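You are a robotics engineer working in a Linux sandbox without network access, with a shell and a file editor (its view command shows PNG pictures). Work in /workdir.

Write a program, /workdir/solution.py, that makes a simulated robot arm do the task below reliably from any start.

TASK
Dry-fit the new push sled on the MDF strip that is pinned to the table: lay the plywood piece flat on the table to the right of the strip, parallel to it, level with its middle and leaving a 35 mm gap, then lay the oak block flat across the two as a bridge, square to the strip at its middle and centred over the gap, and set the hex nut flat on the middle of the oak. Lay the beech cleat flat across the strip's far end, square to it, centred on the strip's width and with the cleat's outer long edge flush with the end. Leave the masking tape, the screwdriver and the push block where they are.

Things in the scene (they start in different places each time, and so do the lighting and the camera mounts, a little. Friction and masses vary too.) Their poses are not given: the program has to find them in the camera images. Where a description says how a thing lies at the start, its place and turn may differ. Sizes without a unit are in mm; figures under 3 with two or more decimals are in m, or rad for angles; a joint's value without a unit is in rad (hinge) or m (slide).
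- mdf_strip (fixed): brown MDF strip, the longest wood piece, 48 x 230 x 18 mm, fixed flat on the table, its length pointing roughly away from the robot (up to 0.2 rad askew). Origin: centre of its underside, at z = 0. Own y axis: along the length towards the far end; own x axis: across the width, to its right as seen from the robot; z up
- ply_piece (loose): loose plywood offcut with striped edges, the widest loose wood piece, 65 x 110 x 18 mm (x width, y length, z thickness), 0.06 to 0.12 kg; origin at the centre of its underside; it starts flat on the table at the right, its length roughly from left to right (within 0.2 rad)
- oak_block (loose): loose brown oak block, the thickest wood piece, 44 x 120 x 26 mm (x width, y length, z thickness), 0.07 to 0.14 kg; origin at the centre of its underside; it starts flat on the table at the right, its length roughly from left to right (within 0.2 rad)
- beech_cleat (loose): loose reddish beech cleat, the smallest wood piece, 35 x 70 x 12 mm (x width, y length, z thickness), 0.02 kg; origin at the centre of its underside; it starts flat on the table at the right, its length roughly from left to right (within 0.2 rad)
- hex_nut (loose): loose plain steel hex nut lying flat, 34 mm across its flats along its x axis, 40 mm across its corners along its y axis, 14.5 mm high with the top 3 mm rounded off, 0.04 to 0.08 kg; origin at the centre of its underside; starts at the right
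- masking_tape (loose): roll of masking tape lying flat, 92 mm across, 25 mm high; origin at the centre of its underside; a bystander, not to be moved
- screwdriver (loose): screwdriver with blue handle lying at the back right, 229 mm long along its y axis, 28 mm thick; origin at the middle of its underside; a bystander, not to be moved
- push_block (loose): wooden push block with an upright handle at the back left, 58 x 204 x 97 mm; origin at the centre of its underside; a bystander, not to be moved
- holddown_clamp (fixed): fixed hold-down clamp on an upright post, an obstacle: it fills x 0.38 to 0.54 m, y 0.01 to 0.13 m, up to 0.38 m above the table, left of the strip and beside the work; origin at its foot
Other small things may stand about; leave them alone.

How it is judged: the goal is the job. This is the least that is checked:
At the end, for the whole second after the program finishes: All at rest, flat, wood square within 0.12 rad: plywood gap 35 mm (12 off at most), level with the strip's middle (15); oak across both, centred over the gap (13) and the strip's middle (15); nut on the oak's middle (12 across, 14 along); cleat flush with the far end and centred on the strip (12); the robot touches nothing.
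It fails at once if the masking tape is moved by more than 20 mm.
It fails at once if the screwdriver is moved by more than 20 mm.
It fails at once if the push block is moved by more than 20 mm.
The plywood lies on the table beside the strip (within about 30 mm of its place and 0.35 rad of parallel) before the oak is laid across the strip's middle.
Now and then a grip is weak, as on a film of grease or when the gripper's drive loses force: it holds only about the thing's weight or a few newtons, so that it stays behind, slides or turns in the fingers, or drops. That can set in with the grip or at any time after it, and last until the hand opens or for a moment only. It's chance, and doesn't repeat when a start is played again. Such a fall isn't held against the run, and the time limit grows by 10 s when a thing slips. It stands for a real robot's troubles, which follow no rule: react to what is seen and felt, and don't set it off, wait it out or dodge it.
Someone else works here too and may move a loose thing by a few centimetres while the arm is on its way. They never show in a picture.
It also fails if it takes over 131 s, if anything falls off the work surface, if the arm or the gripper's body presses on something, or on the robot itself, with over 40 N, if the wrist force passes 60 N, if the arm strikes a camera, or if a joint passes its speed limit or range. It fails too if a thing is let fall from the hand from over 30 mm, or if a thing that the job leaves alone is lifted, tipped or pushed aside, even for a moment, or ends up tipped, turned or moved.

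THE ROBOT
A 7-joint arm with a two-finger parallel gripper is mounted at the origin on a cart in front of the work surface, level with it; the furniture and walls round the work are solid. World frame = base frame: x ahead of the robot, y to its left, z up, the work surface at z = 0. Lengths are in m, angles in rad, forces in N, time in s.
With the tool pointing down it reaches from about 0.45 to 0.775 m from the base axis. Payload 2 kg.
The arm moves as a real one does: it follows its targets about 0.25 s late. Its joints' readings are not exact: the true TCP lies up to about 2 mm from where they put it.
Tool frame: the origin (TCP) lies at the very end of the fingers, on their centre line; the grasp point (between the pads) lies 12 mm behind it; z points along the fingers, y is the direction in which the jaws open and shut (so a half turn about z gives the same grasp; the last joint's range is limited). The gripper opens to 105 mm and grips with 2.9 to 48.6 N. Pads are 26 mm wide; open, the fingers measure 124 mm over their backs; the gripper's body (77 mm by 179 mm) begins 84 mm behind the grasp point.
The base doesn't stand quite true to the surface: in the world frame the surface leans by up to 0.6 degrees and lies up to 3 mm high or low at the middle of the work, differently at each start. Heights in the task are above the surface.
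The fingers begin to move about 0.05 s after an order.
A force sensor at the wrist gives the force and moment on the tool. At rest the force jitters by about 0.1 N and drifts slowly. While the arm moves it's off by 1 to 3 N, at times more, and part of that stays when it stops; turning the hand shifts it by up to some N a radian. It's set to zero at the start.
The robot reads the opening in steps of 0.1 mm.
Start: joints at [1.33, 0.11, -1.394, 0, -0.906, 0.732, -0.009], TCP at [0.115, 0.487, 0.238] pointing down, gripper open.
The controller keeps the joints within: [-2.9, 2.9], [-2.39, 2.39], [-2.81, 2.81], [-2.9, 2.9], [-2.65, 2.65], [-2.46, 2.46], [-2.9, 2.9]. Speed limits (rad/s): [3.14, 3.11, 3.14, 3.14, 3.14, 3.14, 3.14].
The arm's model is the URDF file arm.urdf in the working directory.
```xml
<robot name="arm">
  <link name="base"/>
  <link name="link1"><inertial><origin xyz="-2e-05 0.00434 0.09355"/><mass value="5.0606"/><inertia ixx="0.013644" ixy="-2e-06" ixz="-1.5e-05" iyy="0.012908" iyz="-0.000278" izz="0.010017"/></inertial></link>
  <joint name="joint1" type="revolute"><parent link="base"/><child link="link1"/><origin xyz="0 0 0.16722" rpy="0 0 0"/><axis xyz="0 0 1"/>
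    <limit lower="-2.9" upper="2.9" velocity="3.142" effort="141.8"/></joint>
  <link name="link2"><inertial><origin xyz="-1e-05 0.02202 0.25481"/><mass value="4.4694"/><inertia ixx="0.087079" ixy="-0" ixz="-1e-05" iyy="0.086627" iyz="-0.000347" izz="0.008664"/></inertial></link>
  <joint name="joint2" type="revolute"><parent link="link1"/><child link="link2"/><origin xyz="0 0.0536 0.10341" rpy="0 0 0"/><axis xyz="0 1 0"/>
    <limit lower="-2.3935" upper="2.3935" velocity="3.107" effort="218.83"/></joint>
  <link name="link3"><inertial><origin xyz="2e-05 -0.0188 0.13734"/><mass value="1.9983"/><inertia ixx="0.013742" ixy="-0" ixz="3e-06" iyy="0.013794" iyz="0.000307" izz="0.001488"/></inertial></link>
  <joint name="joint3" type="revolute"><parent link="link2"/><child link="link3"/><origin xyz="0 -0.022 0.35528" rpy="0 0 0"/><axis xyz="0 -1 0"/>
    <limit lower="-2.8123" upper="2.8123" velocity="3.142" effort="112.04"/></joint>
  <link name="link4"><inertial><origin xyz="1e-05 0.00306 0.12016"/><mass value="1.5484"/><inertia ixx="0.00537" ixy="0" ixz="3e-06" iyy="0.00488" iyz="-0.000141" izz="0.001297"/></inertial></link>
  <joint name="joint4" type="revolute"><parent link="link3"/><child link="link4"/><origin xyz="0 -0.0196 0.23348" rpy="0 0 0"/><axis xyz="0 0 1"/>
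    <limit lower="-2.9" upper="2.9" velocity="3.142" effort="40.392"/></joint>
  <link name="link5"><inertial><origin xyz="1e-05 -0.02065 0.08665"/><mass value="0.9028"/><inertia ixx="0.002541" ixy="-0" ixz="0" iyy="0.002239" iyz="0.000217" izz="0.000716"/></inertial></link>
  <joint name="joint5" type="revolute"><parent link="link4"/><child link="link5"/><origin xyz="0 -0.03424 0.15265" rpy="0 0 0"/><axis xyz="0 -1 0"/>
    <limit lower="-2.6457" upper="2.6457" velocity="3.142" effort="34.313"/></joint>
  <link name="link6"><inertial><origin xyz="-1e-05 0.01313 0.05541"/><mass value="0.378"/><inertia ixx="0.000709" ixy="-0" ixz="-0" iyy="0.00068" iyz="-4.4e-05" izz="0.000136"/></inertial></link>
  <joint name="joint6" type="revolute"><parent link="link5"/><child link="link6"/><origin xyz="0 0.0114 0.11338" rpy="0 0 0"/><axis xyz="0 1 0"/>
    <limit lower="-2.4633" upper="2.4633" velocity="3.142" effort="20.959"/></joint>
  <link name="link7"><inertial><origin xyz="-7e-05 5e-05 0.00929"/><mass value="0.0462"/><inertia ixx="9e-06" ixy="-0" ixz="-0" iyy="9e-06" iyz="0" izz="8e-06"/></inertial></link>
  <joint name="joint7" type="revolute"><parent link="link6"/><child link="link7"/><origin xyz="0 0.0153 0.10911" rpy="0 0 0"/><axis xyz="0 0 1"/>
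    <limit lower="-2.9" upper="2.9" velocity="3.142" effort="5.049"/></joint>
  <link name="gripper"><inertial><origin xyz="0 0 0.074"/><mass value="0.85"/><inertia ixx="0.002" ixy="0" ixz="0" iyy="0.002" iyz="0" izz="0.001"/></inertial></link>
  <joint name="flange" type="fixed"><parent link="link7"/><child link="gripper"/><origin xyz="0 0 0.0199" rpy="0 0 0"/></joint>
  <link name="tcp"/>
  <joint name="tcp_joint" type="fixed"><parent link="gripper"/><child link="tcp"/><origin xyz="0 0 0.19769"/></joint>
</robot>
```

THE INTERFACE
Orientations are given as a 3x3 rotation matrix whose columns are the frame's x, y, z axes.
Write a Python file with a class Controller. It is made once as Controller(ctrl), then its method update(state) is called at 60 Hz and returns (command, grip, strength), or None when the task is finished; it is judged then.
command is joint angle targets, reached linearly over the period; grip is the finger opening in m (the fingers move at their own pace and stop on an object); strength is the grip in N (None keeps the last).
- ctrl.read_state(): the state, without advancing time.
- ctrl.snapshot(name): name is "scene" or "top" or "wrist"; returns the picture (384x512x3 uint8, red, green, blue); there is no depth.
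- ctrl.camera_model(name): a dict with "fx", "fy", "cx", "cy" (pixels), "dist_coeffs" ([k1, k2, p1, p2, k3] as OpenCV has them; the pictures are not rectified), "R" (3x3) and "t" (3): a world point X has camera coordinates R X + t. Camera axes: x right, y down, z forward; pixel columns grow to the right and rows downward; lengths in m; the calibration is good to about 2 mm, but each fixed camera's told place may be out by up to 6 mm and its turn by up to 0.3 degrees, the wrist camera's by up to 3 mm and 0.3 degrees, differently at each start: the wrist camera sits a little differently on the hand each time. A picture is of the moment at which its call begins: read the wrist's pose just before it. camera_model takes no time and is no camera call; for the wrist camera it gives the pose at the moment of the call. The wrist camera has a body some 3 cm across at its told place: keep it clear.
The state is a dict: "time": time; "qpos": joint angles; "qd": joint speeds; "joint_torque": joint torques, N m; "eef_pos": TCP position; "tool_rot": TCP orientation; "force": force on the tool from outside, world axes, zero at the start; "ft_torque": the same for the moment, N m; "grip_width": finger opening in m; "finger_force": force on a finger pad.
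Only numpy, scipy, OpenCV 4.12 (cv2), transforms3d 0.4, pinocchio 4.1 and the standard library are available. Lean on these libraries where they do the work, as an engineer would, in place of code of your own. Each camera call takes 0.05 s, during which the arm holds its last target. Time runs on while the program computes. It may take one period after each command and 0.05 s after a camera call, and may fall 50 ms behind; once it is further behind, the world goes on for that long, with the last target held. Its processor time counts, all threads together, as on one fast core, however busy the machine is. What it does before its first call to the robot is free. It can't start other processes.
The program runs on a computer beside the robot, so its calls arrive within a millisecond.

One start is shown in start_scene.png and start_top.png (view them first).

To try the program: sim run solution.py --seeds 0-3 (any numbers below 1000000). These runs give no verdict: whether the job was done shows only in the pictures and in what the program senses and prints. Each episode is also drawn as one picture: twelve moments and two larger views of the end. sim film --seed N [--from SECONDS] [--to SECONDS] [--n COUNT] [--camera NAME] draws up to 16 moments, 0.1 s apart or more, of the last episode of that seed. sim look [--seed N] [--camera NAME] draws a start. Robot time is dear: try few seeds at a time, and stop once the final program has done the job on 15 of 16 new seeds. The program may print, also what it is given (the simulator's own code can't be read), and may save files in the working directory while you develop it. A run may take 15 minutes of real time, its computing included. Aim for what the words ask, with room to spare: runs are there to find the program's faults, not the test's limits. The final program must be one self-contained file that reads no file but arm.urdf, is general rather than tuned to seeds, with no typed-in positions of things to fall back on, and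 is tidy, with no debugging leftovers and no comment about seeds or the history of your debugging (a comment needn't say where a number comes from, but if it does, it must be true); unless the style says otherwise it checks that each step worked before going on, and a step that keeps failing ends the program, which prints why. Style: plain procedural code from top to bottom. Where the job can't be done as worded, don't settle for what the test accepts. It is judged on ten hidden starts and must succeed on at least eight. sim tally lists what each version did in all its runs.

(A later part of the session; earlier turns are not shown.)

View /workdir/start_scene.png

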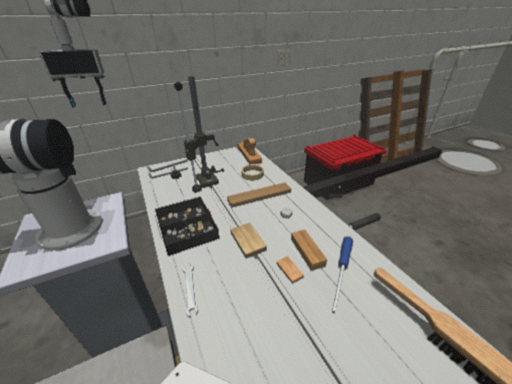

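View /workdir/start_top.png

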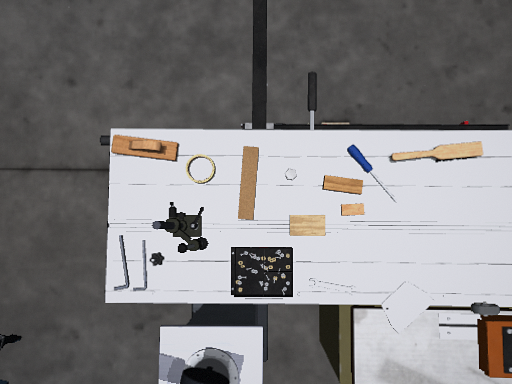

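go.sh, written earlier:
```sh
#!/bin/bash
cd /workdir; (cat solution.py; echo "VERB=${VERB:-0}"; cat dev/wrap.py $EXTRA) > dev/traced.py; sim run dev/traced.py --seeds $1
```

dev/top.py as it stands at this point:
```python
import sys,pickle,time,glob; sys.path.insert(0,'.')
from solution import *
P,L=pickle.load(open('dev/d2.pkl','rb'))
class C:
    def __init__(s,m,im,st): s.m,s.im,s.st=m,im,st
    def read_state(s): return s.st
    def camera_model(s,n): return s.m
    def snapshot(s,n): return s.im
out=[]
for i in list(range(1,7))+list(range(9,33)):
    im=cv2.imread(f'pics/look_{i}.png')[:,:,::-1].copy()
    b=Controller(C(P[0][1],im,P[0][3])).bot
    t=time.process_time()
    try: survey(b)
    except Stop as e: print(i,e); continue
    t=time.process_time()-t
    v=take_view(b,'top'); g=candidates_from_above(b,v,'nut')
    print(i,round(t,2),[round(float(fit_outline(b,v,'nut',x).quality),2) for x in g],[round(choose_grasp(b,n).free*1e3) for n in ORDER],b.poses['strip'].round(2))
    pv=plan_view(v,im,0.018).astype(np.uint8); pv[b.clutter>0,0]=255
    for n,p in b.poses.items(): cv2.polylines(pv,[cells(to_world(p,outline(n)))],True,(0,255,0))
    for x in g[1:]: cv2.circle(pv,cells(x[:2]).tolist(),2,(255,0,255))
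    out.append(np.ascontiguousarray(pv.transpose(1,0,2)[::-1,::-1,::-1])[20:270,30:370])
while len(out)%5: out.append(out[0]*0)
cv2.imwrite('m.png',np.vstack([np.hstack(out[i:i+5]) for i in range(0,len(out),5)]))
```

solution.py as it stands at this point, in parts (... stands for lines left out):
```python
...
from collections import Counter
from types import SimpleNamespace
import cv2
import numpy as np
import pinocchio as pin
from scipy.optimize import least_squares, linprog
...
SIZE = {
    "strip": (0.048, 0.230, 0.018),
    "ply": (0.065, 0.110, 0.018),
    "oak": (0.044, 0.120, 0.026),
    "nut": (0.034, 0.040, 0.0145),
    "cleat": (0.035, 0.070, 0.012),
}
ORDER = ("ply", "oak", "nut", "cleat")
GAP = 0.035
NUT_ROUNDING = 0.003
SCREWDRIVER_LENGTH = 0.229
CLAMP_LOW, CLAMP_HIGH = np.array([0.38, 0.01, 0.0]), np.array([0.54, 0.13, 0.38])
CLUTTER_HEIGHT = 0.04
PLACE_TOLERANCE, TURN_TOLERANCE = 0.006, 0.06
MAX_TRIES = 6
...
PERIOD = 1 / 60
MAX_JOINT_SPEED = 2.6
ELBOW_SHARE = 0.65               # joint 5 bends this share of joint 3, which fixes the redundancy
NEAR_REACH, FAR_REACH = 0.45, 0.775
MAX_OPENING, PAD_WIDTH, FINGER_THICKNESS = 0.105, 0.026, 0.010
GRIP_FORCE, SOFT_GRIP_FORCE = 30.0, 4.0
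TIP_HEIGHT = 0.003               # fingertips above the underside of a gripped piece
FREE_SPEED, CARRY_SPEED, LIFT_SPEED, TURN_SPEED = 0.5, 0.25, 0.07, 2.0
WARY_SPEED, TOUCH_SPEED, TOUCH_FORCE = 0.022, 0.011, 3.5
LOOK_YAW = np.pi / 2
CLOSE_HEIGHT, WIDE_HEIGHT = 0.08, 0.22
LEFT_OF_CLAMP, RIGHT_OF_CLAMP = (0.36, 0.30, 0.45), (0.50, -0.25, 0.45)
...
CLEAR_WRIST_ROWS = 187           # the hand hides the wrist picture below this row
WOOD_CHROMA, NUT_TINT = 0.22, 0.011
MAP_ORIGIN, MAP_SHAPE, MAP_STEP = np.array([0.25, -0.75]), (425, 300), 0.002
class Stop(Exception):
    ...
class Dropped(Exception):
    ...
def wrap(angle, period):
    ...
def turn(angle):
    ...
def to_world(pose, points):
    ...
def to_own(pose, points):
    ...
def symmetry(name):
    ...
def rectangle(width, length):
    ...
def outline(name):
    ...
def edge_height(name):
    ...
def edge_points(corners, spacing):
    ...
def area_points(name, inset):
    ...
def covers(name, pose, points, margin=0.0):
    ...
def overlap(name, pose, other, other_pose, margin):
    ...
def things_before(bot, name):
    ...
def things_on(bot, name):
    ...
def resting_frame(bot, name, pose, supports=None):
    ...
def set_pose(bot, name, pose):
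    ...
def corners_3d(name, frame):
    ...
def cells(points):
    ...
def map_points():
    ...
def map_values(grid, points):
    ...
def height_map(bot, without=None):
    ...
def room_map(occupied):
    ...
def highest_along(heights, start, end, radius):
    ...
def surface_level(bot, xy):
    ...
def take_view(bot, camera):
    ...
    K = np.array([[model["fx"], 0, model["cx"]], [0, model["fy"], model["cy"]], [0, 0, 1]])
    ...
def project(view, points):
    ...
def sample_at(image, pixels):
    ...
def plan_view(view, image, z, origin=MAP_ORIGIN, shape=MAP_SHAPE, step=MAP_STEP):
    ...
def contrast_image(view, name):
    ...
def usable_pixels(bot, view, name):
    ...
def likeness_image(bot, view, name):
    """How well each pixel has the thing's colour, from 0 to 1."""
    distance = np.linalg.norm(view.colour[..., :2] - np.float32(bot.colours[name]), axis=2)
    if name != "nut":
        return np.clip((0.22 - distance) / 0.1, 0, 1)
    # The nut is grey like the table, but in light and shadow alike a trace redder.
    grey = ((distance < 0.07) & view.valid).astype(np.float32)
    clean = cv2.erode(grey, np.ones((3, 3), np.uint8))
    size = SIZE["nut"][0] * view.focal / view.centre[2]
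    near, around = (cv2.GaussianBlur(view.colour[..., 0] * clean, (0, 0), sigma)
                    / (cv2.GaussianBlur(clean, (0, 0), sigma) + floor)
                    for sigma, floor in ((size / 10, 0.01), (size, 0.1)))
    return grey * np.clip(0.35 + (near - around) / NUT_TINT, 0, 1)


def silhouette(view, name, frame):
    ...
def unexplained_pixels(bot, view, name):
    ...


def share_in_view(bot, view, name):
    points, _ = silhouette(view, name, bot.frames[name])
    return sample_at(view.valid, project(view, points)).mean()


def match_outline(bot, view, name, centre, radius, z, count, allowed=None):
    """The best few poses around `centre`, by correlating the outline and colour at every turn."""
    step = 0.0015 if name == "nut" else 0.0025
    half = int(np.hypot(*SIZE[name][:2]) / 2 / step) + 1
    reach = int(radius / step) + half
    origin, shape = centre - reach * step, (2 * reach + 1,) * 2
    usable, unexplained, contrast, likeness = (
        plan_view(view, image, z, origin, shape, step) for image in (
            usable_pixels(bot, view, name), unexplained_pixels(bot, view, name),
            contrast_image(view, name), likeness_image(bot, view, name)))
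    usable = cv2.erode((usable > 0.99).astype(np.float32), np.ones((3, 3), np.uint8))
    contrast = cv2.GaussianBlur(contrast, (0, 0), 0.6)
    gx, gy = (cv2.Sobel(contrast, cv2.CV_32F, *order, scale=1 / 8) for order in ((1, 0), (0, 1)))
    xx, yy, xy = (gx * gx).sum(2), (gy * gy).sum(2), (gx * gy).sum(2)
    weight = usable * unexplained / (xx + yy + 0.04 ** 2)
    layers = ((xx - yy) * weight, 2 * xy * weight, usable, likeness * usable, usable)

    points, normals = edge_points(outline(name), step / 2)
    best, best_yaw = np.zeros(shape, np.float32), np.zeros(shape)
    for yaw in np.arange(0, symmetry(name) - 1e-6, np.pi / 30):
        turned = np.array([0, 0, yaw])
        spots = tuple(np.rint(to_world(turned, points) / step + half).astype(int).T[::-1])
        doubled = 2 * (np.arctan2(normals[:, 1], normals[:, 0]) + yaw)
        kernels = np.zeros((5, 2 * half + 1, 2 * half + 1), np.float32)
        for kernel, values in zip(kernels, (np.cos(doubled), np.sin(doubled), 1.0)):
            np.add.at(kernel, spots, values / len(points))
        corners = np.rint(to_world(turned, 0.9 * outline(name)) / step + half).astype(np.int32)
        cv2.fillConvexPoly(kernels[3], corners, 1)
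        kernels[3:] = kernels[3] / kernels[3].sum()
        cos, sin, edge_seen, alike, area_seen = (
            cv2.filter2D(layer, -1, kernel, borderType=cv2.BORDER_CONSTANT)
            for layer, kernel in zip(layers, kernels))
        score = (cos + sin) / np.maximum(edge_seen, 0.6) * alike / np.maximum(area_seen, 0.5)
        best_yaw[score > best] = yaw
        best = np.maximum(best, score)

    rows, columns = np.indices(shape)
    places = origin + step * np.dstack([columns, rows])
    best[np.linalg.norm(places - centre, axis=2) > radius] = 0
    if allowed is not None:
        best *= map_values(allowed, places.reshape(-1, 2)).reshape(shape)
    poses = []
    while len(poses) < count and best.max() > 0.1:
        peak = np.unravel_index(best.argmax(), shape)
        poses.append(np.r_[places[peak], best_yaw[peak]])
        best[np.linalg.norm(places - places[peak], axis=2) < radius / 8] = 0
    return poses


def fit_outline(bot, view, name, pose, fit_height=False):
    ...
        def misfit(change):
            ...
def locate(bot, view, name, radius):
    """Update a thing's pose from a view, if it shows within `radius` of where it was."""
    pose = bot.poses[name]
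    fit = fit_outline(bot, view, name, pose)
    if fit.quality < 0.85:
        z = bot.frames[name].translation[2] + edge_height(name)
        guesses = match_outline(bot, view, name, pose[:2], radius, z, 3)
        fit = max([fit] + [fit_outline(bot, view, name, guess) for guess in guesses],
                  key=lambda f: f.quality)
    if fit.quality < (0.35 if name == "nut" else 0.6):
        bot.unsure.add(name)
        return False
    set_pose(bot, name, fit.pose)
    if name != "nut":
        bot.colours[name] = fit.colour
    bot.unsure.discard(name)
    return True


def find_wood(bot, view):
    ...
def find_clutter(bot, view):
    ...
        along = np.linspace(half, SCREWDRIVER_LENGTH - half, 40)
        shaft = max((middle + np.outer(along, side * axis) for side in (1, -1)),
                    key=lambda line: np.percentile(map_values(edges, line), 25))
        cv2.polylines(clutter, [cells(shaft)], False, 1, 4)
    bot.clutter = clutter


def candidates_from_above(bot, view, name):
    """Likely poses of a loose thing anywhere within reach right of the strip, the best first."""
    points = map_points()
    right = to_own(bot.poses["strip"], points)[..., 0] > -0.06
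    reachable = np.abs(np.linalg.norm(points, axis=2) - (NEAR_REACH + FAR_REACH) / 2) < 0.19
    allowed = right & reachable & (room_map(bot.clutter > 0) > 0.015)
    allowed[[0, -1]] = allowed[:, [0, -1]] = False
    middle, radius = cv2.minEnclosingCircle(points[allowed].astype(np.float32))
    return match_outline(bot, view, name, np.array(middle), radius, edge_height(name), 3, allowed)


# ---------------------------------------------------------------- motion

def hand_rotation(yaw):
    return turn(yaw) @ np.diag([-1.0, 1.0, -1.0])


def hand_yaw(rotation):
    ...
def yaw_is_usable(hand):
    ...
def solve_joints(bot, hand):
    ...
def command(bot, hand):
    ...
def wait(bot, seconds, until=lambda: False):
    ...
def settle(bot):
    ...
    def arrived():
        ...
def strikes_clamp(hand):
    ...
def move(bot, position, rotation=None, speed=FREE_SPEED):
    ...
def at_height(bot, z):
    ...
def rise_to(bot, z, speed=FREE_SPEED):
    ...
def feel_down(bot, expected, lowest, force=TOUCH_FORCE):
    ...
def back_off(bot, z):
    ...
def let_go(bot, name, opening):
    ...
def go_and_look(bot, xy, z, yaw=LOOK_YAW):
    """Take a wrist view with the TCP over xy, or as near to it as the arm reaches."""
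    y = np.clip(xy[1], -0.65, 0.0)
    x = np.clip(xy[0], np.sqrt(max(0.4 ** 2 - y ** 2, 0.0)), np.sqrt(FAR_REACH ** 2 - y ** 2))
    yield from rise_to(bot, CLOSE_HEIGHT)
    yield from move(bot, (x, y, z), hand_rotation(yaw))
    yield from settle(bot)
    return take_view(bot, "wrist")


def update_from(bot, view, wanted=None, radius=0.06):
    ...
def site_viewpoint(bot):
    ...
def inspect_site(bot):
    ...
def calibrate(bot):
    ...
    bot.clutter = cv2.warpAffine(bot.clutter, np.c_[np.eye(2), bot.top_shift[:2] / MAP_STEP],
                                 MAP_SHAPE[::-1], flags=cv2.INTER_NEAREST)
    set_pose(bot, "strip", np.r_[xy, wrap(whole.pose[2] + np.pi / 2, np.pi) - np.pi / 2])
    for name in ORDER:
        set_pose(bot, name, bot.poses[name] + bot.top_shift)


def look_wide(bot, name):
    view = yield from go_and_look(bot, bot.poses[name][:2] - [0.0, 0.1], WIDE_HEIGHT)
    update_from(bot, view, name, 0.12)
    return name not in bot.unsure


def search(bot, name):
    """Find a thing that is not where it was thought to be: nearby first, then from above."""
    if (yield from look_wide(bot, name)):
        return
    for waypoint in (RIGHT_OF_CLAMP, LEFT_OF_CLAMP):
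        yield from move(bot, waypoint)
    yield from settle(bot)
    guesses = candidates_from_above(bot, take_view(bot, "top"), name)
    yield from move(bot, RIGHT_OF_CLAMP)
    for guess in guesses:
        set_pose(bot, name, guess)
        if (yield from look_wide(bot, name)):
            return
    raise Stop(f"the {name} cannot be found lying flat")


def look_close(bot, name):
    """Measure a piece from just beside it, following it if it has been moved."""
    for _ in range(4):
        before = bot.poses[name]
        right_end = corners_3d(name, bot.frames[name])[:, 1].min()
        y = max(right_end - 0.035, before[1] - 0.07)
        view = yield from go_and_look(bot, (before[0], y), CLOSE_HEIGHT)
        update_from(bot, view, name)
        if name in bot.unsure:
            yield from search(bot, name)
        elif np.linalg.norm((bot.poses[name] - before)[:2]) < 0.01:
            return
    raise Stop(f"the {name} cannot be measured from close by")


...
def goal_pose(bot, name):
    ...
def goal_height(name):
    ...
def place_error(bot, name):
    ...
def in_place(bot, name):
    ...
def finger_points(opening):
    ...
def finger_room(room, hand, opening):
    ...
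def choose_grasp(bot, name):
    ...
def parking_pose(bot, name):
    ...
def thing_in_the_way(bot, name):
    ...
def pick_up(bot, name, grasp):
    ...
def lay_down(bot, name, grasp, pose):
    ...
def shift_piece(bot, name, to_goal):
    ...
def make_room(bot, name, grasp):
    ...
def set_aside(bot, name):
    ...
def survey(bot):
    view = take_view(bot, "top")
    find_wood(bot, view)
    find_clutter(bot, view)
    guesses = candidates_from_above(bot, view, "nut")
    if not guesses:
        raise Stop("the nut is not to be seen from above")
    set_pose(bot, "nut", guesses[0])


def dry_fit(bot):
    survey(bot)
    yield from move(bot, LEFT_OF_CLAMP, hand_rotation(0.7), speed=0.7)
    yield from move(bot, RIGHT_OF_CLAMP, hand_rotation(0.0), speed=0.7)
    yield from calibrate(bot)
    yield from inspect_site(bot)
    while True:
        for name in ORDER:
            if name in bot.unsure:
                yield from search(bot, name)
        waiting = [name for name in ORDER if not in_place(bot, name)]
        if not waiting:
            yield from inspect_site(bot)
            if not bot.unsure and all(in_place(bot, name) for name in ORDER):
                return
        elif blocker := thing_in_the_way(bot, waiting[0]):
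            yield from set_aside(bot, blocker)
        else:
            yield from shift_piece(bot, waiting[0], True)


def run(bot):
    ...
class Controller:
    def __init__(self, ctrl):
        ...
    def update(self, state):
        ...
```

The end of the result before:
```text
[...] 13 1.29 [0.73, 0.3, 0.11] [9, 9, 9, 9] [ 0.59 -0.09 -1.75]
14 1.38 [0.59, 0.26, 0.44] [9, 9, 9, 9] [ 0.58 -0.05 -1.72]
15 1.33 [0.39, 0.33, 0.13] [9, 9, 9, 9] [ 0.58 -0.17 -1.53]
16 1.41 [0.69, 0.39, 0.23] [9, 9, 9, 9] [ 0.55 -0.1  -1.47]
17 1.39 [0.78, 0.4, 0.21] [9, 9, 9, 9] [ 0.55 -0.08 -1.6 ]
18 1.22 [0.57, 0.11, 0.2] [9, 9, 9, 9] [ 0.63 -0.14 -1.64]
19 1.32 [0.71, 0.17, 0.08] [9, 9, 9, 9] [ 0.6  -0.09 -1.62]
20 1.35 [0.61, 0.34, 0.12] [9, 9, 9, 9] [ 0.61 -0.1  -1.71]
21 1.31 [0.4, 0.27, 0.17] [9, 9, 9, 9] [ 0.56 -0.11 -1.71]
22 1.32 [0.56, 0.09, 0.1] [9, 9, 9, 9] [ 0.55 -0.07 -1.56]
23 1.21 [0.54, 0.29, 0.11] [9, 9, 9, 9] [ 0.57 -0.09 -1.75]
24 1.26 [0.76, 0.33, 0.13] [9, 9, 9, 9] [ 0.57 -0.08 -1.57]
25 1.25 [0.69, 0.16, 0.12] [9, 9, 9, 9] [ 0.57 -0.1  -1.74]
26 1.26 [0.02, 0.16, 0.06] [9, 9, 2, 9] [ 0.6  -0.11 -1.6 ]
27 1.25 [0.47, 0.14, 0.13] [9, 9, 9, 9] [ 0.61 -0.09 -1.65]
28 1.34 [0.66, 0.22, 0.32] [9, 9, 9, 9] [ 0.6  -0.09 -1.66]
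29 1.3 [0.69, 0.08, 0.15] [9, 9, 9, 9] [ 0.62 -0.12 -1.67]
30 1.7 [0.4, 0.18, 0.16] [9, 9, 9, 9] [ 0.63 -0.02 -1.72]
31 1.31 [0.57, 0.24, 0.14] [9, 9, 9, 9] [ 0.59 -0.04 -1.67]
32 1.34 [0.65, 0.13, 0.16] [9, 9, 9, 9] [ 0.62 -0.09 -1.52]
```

```bash
cd /workdir; python3 - <<'E'
s=open('solution.py').read()
def rep(a,b):
    global s
    assert s.count(a)==1,a
    s=s.replace(a,b)
rep("return grey * np.clip(0.35 + (near - around) / NUT_TINT, 0, 1)","return grey * np.clip(0.4 + (near - around) / NUT_TINT, 0.2, 1)")
rep('(0.35 if name == "nut" else 0.6)','(0.42 if name == "nut" else 0.6)')
a=s.index("def candidates_from_above"); b=s.index("# ---------------------------------------------------------------- motion")
s=s[:a]+'''def open_ground(bot):
    """Map of where a loose thing can lie: within reach, not left of the strip, not in clutter."""
    points = map_points()
    reach = np.linalg.norm(points, axis=2)
    ground = (to_own(bot.poses["strip"], points)[..., 0] > -0.07) & (reach < FAR_REACH)
    ground &= (reach > NEAR_REACH - 0.04) & (room_map(bot.clutter > 0) > 0.01)
    ground[[0, -1]] = ground[:, [0, -1]] = False
    return ground


def guess_nut(bot, view):
    """The likeliest place of the nut in the top view, for the wrist camera to confirm."""
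    middle, radius = cv2.minEnclosingCircle(map_points()[open_ground(bot)].astype(np.float32))
    middle = np.array(middle)
    guesses = match_outline(bot, view, "nut", middle, radius, edge_height("nut"))
    fits = [fit_outline(bot, view, "nut", guess) for guess in guesses]
    set_pose(bot, "nut", max(fits, key=lambda f: f.quality).pose if fits else np.r_[middle, 0.0])
    bot.unsure.add("nut")


'''+s[b:]
rep("centre, radius, z, count, allowed=None):","centre, radius, z):")
rep("""    if allowed is not None:
        best *= map_values(allowed, places.reshape(-1, 2)).reshape(shape)
""","""    if name != "strip":
        best *= map_values(open_ground(bot), places.reshape(-1, 2)).reshape(shape)
""")
rep("len(poses) < count and best.max() > 0.1","len(poses) < 3 and best.max() > 0.08")
rep("radius, z, 3)","radius, z)")
a=s.index("def look_wide"); b=s.index("def look_close")
s=s[:a]+'''def search(bot, name):
    """Find a thing from higher up: first where it was thought to be, then all along the bench."""
    points = map_points()[open_ground(bot)]
    last = bot.poses[name]
    stops = [np.array([np.median(points[np.abs(points[:, 1] - y) < 0.05, 0]), y, last[2]])
             for y in np.arange(points[:, 1].max() - 0.1, points[:, 1].min() + 0.08, -0.12)]
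    for guess in [last] + sorted(stops, key=lambda stop: abs(stop[1] - last[1])):
        set_pose(bot, name, guess)
        view = yield from go_and_look(bot, guess[:2] - [0.0, 0.09], WIDE_HEIGHT)
        update_from(bot, view, name, 0.12 if guess is last else 0.2)
        if name not in bot.unsure:
            return
    raise Stop(f"the {name} cannot be found lying flat")


'''+s[b:]
a=s.index("    guesses = candidates_from_above(bot, view, \"nut\")"); b=s.index("def dry_fit")
s=s[:a]+"    guess_nut(bot, view)\n\n\n"+s[b:]
rep("y = np.clip(xy[1], -0.65, 0.0)","y = np.clip(xy[1], -0.65, CLAMP_LOW[1] - 0.1)")
open('solution.py','w').write(s)
s=open('dev/top.py').read()
s=s.replace("g=candidates_from_above(b,v,'nut')","g=[b.poses['nut']]").replace("list(range(1,7))+list(range(9,33))","map(int,sys.argv[1:])")
s=s.replace("print(i,round(t,2),","print(i,")
open('dev/top.py','w').write(s)
E
for s in $(seq 31 58); do sim look --seed $s --camera top; done | sed -n '1p;$p'; python3 dev/top.py 2 15 21 22 26 27 30 $(seq 33 60)
```

View /workdir/m.png

```text
picture: /workdir/pics/look_33.png
picture: /workdir/pics/look_60.png
2 [0.74] [9, 9, 9, 9] [ 0.61 -0.11 -1.45]
15 [0.5] [9, 9, 9, 9] [ 0.58 -0.17 -1.53]
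21 [0.69] [9, 9, 9, 9] [ 0.56 -0.11 -1.71]
22 [0.58] [9, 9, 9, 9] [ 0.55 -0.07 -1.56]
26 [0.16] [9, 9, -4, 9] [ 0.6  -0.11 -1.6 ]
27 [0.59] [9, 9, 9, 9] [ 0.61 -0.09 -1.65]
30 [0.46] [9, 9, 9, 9] [ 0.63 -0.02 -1.72]
33 [0.73] [9, 9, 9, 9] [ 0.58 -0.12 -1.61]
34 [0.19] [9, 9, 9, 9] [ 0.58 -0.05 -1.5 ]
35 [0.64] [9, 9, 9, 9] [ 0.56 -0.14 -1.67]
36 [0.64] [9, 9, 9, 9] [ 0.57 -0.09 -1.52]
37 [0.73] [9, 9, 9, 9] [ 0.58 -0.14 -1.47]
38 [0.76] [9, 9, 9, 9] [ 0.56 -0.05 -1.63]
39 [0.69] [9, 9, 9, 9] [ 0.6  -0.06 -1.59]
40 [0.71] [9, 9, 9, 9] [ 0.54 -0.16 -1.56]
41 [0.69] [9, 9, 9, 9] [ 0.59 -0.08 -1.64]
42 [0.65] [9, 9, 9, 9] [ 0.6  -0.08 -1.76]
43 [0.83] [9, 9, 9, 9] [ 0.55 -0.12 -1.51]
44 [0.81] [9, 9, 9, 9] [ 0.53 -0.05 -1.57]
45 [0.43] [9, 9, 9, 9] [ 0.57 -0.05 -1.61]
46 [0.6] [9, 9, 9, 9] [ 0.6  -0.14 -1.45]
47 [0.71] [9, 9, 9, 9] [ 0.54 -0.03 -1.49]
48 [0.63] [9, 9, 9, 9] [ 0.63 -0.09 -1.55]
49 [0.65] [9, 9, 9, 9] [ 0.59 -0.11 -1.69]
50 [0.61] [9, 9, 9, 9] [ 0.53 -0.09 -1.52]
51 [0.61] [9, 9, 9, 9] [ 0.59 -0.1  -1.5 ]
52 [0.65] [9, 9, 9, 9] [ 0.59 -0.07 -1.47]
53 [0.62] [9, 9, 9, 9] [ 0.58 -0.06 -1.7 ]
54 [0.38] [9, 9, 9, 9] [ 0.59 -0.11 -1.74]
55 [0.45] [9, 9, 9, 9] [ 0.58 -0.13 -1.49]
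56 [0.55] [9, 9, 9, 9] [ 0.54 -0.1  -1.65]
57 [0.64] [9, 9, 9, 9] [ 0.6  -0.09 -1.66]
58 [0.71] [9, 9, 9, 9] [ 0.56 -0.07 -1.5 ]
59 [0.56] [9, 9, 9, 9] [ 0.56 -0.12 -1.65]
60 [0.37] [9, 9, 9, 9] [ 0.61 -0.02 -1.69]
```

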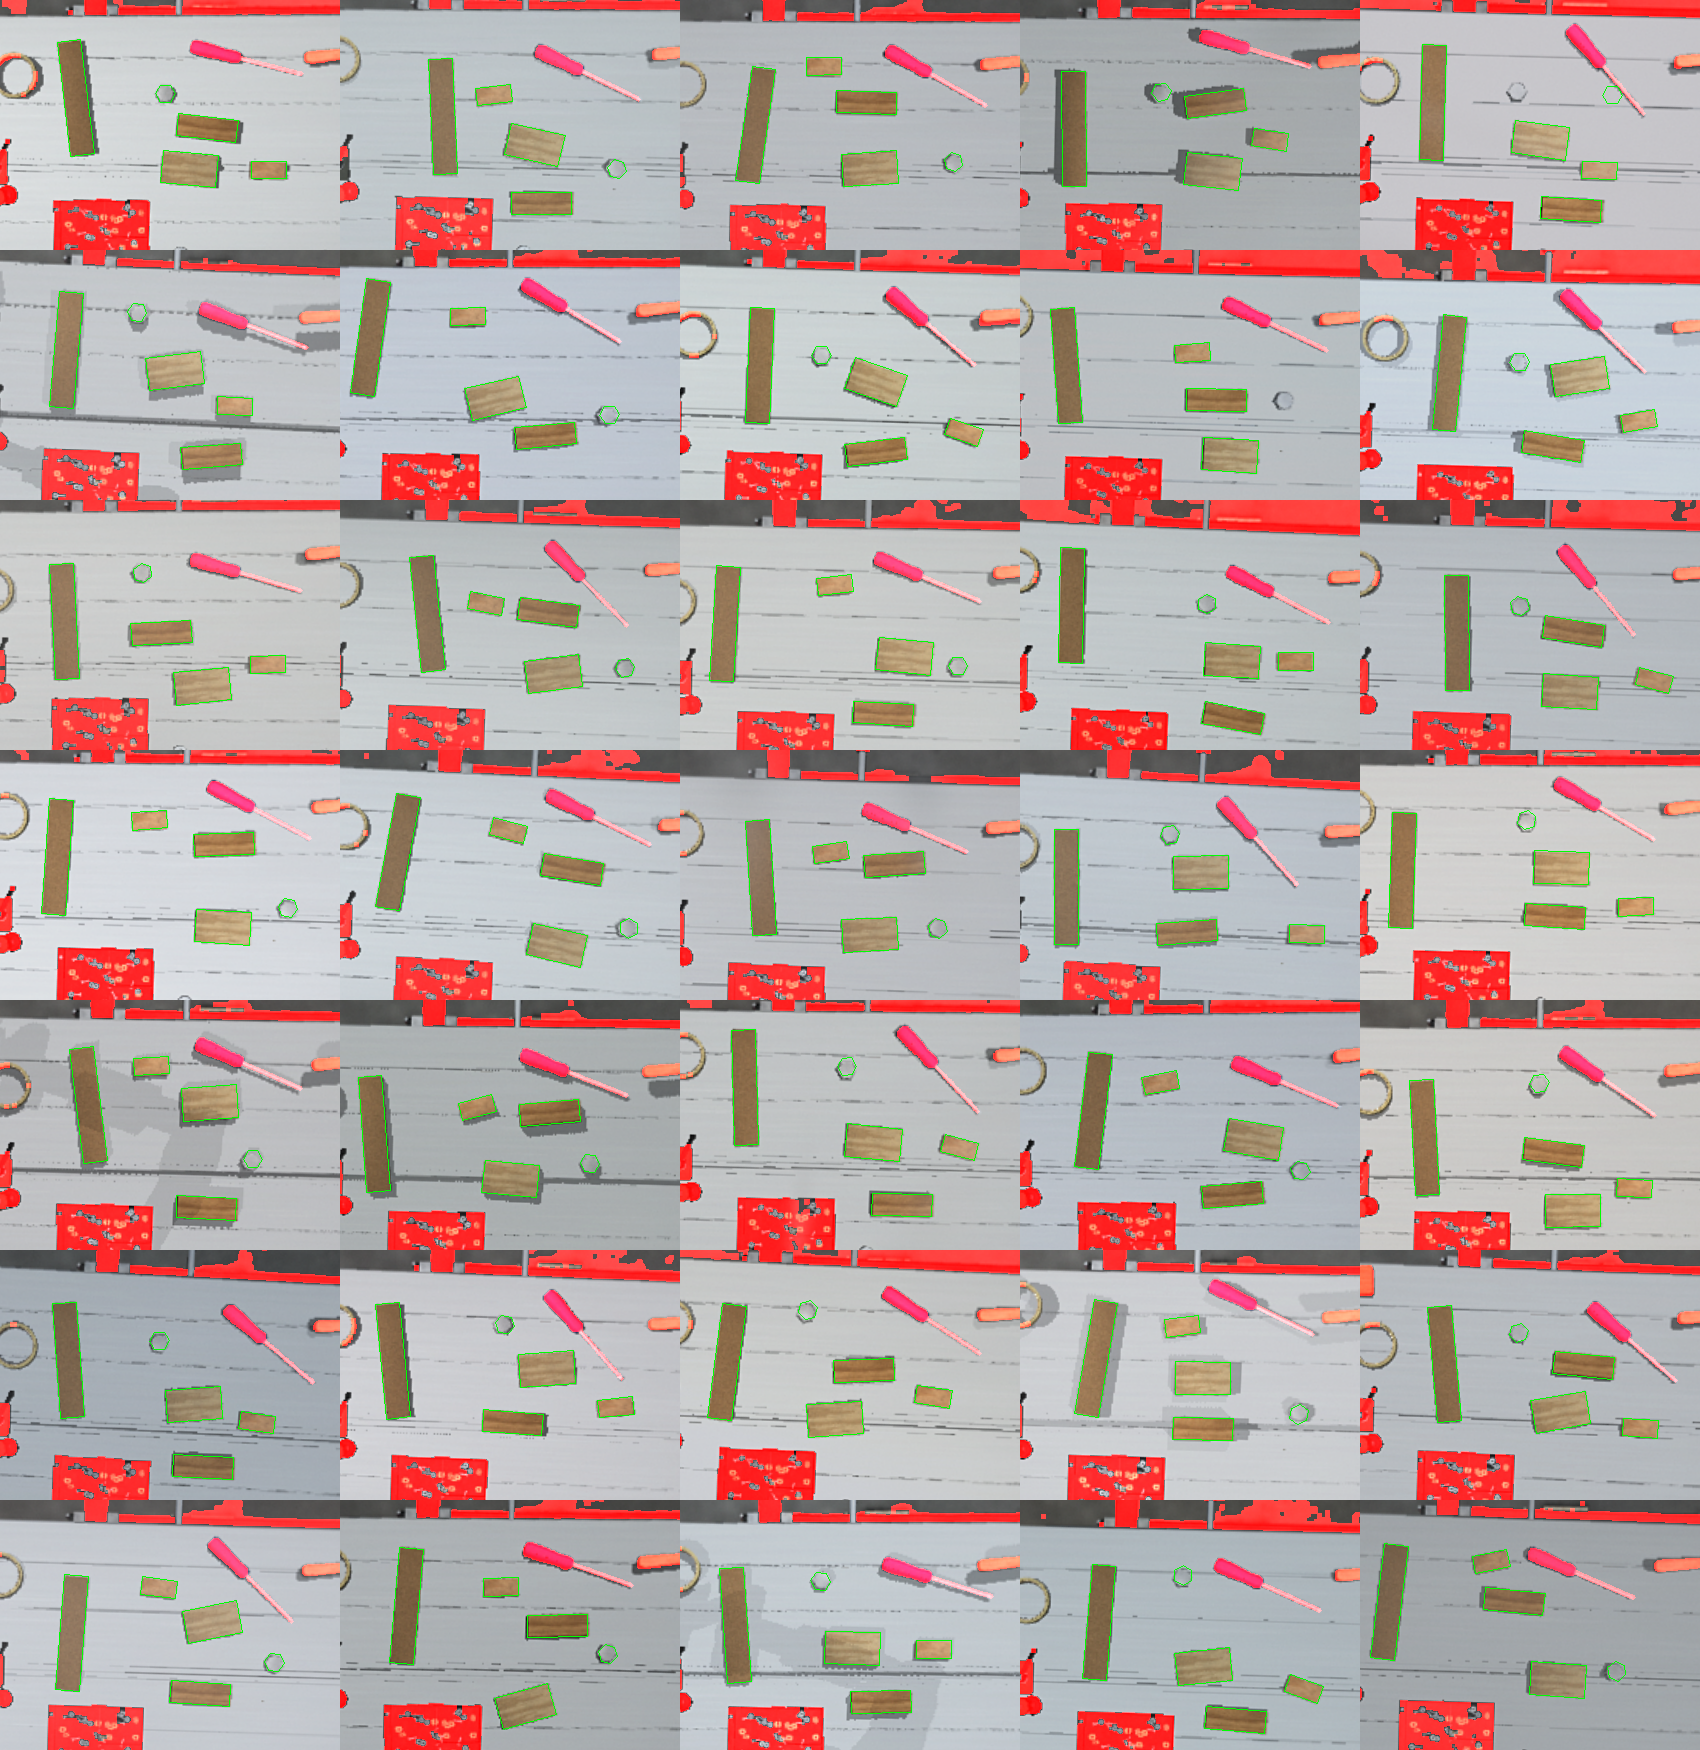

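```bash
cd /workdir; dev/go.sh 20,24,32
```

```text
seed 20: ran (67.65 s, 3.52 s of it while the program computed)
  peaks (forces smoothed over 0.04 s; joint_speed as a share of its limit): {'wrist_N': 13.48, 'joint_speed': 0.67}; upsets: ['ply_piece was moved 26 mm at 5.5 s']
  printed:
    7.7 strip ok=True q=[0.98] p=[ 0.544  -0.0751 -1.5642] d=[1.6 6.3] z=0.000 cpu=0.02
    cal [-0.0014 -0.0001 -0.0024] [0.0016 0.0082 0.    ] [ 0.5441 -0.0732 -1.564 ]
    9.9 nut ok=True q=[0.65, 0.6, 0.23, 0.28] p=[ 0.6148 -0.2455  0.0603] d=[-3.5  2.6] z=0.000 cpu=0.25
    11.7 ply ok=True q=[0.07, 1.0, 0.58, 0.57] p=[ 0.4393 -0.3347  3.0335] d=[-21.5  18.1] z=0.000 cpu=0.20
    12.8-16.4 pick ply True free=0.0090 w=0.0648
    26.3-30.4 pick oak True free=0.0090 w=0.0439
    39.7 nut ok=True q=[0.65, 0.63, 0.16, 0.19] p=[ 0.6155 -0.2458  0.1449] d=[ 0.7 -0.2] z=0.000 cpu=0.28
    39.7-43.6 pick nut True free=0.0090 w=0.0339
    52.2-55.8 pick cleat True free=0.0090 w=0.0347
    65.8 nut ok=True q=[0.79, 0.78, 0.31, 0.15] p=[ 0.5454 -0.1167 -0.0193] d=[-0.1  0.1] z=0.044 cpu=0.19
    ply is in place: off by -0.7 mm across the strip, -2.4 mm along it, +0.003 rad
    oak is in place: off by +1.4 mm across the strip, +0.8 mm along it, +0.003 rad
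    nut is in place: off by +0.6 mm across the strip, +0.2 mm along it, +0.000 rad
    cleat is in place: off by +1.9 mm across the strip, +1.8 mm along it, +0.011 rad
    rec 5441_732
seed 24: ran (63.43 s, 5.76 s of it while the program computed)
  peaks (forces smoothed over 0.04 s; joint_speed as a share of its limit): {'wrist_N': 14.17, 'joint_speed': 0.69}; upsets: ['ply_piece was moved 35 mm at 5.3 s']
  printed:
    7.6 strip ok=True q=[0.98] p=[ 0.5826 -0.0831 -1.5719] d=[ 2.7 -6. ] z=0.000 cpu=0.02
    cal [ 0.0022 -0.0029 -0.0038] [ 0.0055 -0.0076  0.    ] [ 0.5854 -0.0847 -1.5728]
    10.3 nut ok=False q=[0.11, 0.34, 0.15, 0.21] p=[ 0.6092 -0.4965  0.232 ] d=[0. 0.] z=0.000 cpu=0.24
    11.7 nut ok=True q=[0.05, 0.35, 0.51, 0.21] p=[ 0.3095 -0.5817  0.4672] d=[-110.5 -105.7] z=0.000 cpu=0.41
    14.1 ply ok=True q=[0.01, 1.0, 0.71, 0.99] p=[ 0.4849 -0.3152  3.0368] d=[-32.1 -15.2] z=0.000 cpu=0.20
    15.2-19.0 pick ply True free=0.0090 w=0.0648
    28.8-32.9 pick oak True free=0.0090 w=0.0439
    45.0 nut ok=False q=[0.02, 0.19, 0.24, 0.15] p=[ 0.3095 -0.5817  0.4672] d=[0. 0.] z=0.000 cpu=0.26
    46.6 nut ok=True q=[0.09, 0.44, 0.31, 0.25] p=[ 0.2682 -0.5923 -0.1356] d=[-41.3 -10.6] z=0.000 cpu=0.24
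    48.3 nut ok=False q=[0.05, 0.33, 0.28, 0.13] p=[ 0.2682 -0.5923 -0.1356] d=[0. 0.] z=0.000 cpu=0.25
    50.0 nut ok=False q=[0.26, 0.33, 0.27, 0.17] p=[ 0.2682 -0.5923 -0.1356] d=[0. 0.] z=0.000 cpu=0.23
    51.5 nut ok=True q=[0.08, 0.28, 0.5, 0.3] p=[ 0.2518 -0.666   0.4734] d=[-120.2  -70. ] z=0.000 cpu=0.39
    53.4 nut ok=False q=[0.0, 0.06, 0.07] p=[ 0.2518 -0.666   0.4734] d=[0. 0.] z=0.000 cpu=0.17
    55.0 nut ok=False q=[0.07, 0.24, 0.17, 0.25] p=[ 0.2518 -0.666   0.4734] d=[0. 0.] z=0.000 cpu=0.23
    56.5 nut ok=True q=[0.03, 0.6, 0.23, 0.37] p=[ 0.2518 -0.6657  0.4043] d=[-120.2  -69.7] z=0.000 cpu=0.39
    58.5 nut ok=False q=[0.0, 0.06, 0.07] p=[ 0.2518 -0.6657  0.4043] d=[0. 0.] z=0.000 cpu=0.17
    60.1 nut ok=False q=[0.07, 0.19, 0.15, 0.27] p=[ 0.2518 -0.6657  0.4043] d=[0. 0.] z=0.000 cpu=0.23
    61.6 nut ok=True q=[0.07, 0.33, 0.52, 0.3] p=[ 0.2528 -0.6659 -0.559 ] d=[-119.2  -69.9] z=0.000 cpu=0.39
    stopped: the nut cannot be measured from close by
    rec 5854_847
seed 32: ran (75.39 s, 4.36 s of it while the program computed)
  peaks (forces smoothed over 0.04 s; joint_speed as a share of its limit): {'wrist_N': 13.23, 'joint_speed': 0.61}
  printed:
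    7.8 strip ok=True q=[0.15, 1.0, 1.0, 0.99] p=[ 0.5753 -0.0548  1.6543] d=[ -1.5 -11.2] z=0.000 cpu=0.29
    cal [-0.0002 -0.0011 -0.0011] [-0.0004 -0.0108  0.    ] [ 0.5764 -0.0544 -1.4873]
    10.7 nut ok=False q=[0.06, 0.2, 0.27, 0.26] p=[ 0.2886 -0.31    0.3085] d=[0. 0.] z=0.000 cpu=0.25
    12.4 nut ok=False q=[0.0, 0.27, 0.03, 0.04] p=[ 0.492  -0.31    0.3085] d=[0. 0.] z=0.022 cpu=0.41
    14.2 nut ok=False q=[0.08, 0.21, 0.13, 0.23] p=[ 0.578  -0.19    0.3085] d=[0. 0.] z=0.000 cpu=0.41
    16.3 nut ok=True q=[0.05, 0.76, 0.18, 0.22] p=[ 0.5176 -0.4927  0.0526] d=[ 69.6 -62.7] z=0.000 cpu=0.43
    18.2-21.8 pick ply True free=0.0090 w=0.0648
    32.8-36.9 pick oak True free=0.0090 w=0.0439
    42.8 feel exp=0.0225 got=None
    47.7-51.4 pick nut True free=0.0090 w=0.0338
    59.5 nut ok=True q=[0.75, 0.74, 0.24, 0.44] p=[ 0.5833 -0.0962  0.076 ] d=[1.7 0.7] z=0.044 cpu=0.20
    61.4-64.9 pick cleat True free=0.0090 w=0.0347
    73.7 nut ok=True q=[0.65, 0.65, 0.21, 0.5] p=[ 0.5834 -0.0962  0.0764] d=[ 0.2 -0. ] z=0.044 cpu=0.20
    ply is in place: off by -0.3 mm across the strip, -1.0 mm along it, -0.002 rad
    oak is in place: off by +1.4 mm across the strip, +1.7 mm along it, -0.003 rad
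    nut is in place: off by -0.6 mm across the strip, +1.8 mm along it, +0.000 rad
    cleat is in place: off by +0.8 mm across the strip, +2.8 mm along it, -0.008 rad
    rec 5764_544
seed 20 drawn, picture: /workdir/pics/film_13_20.png
seed 24 drawn, picture: /workdir/pics/film_13_24.png
seed 32 drawn, picture: /workdir/pics/film_13_32.png
3 run
```

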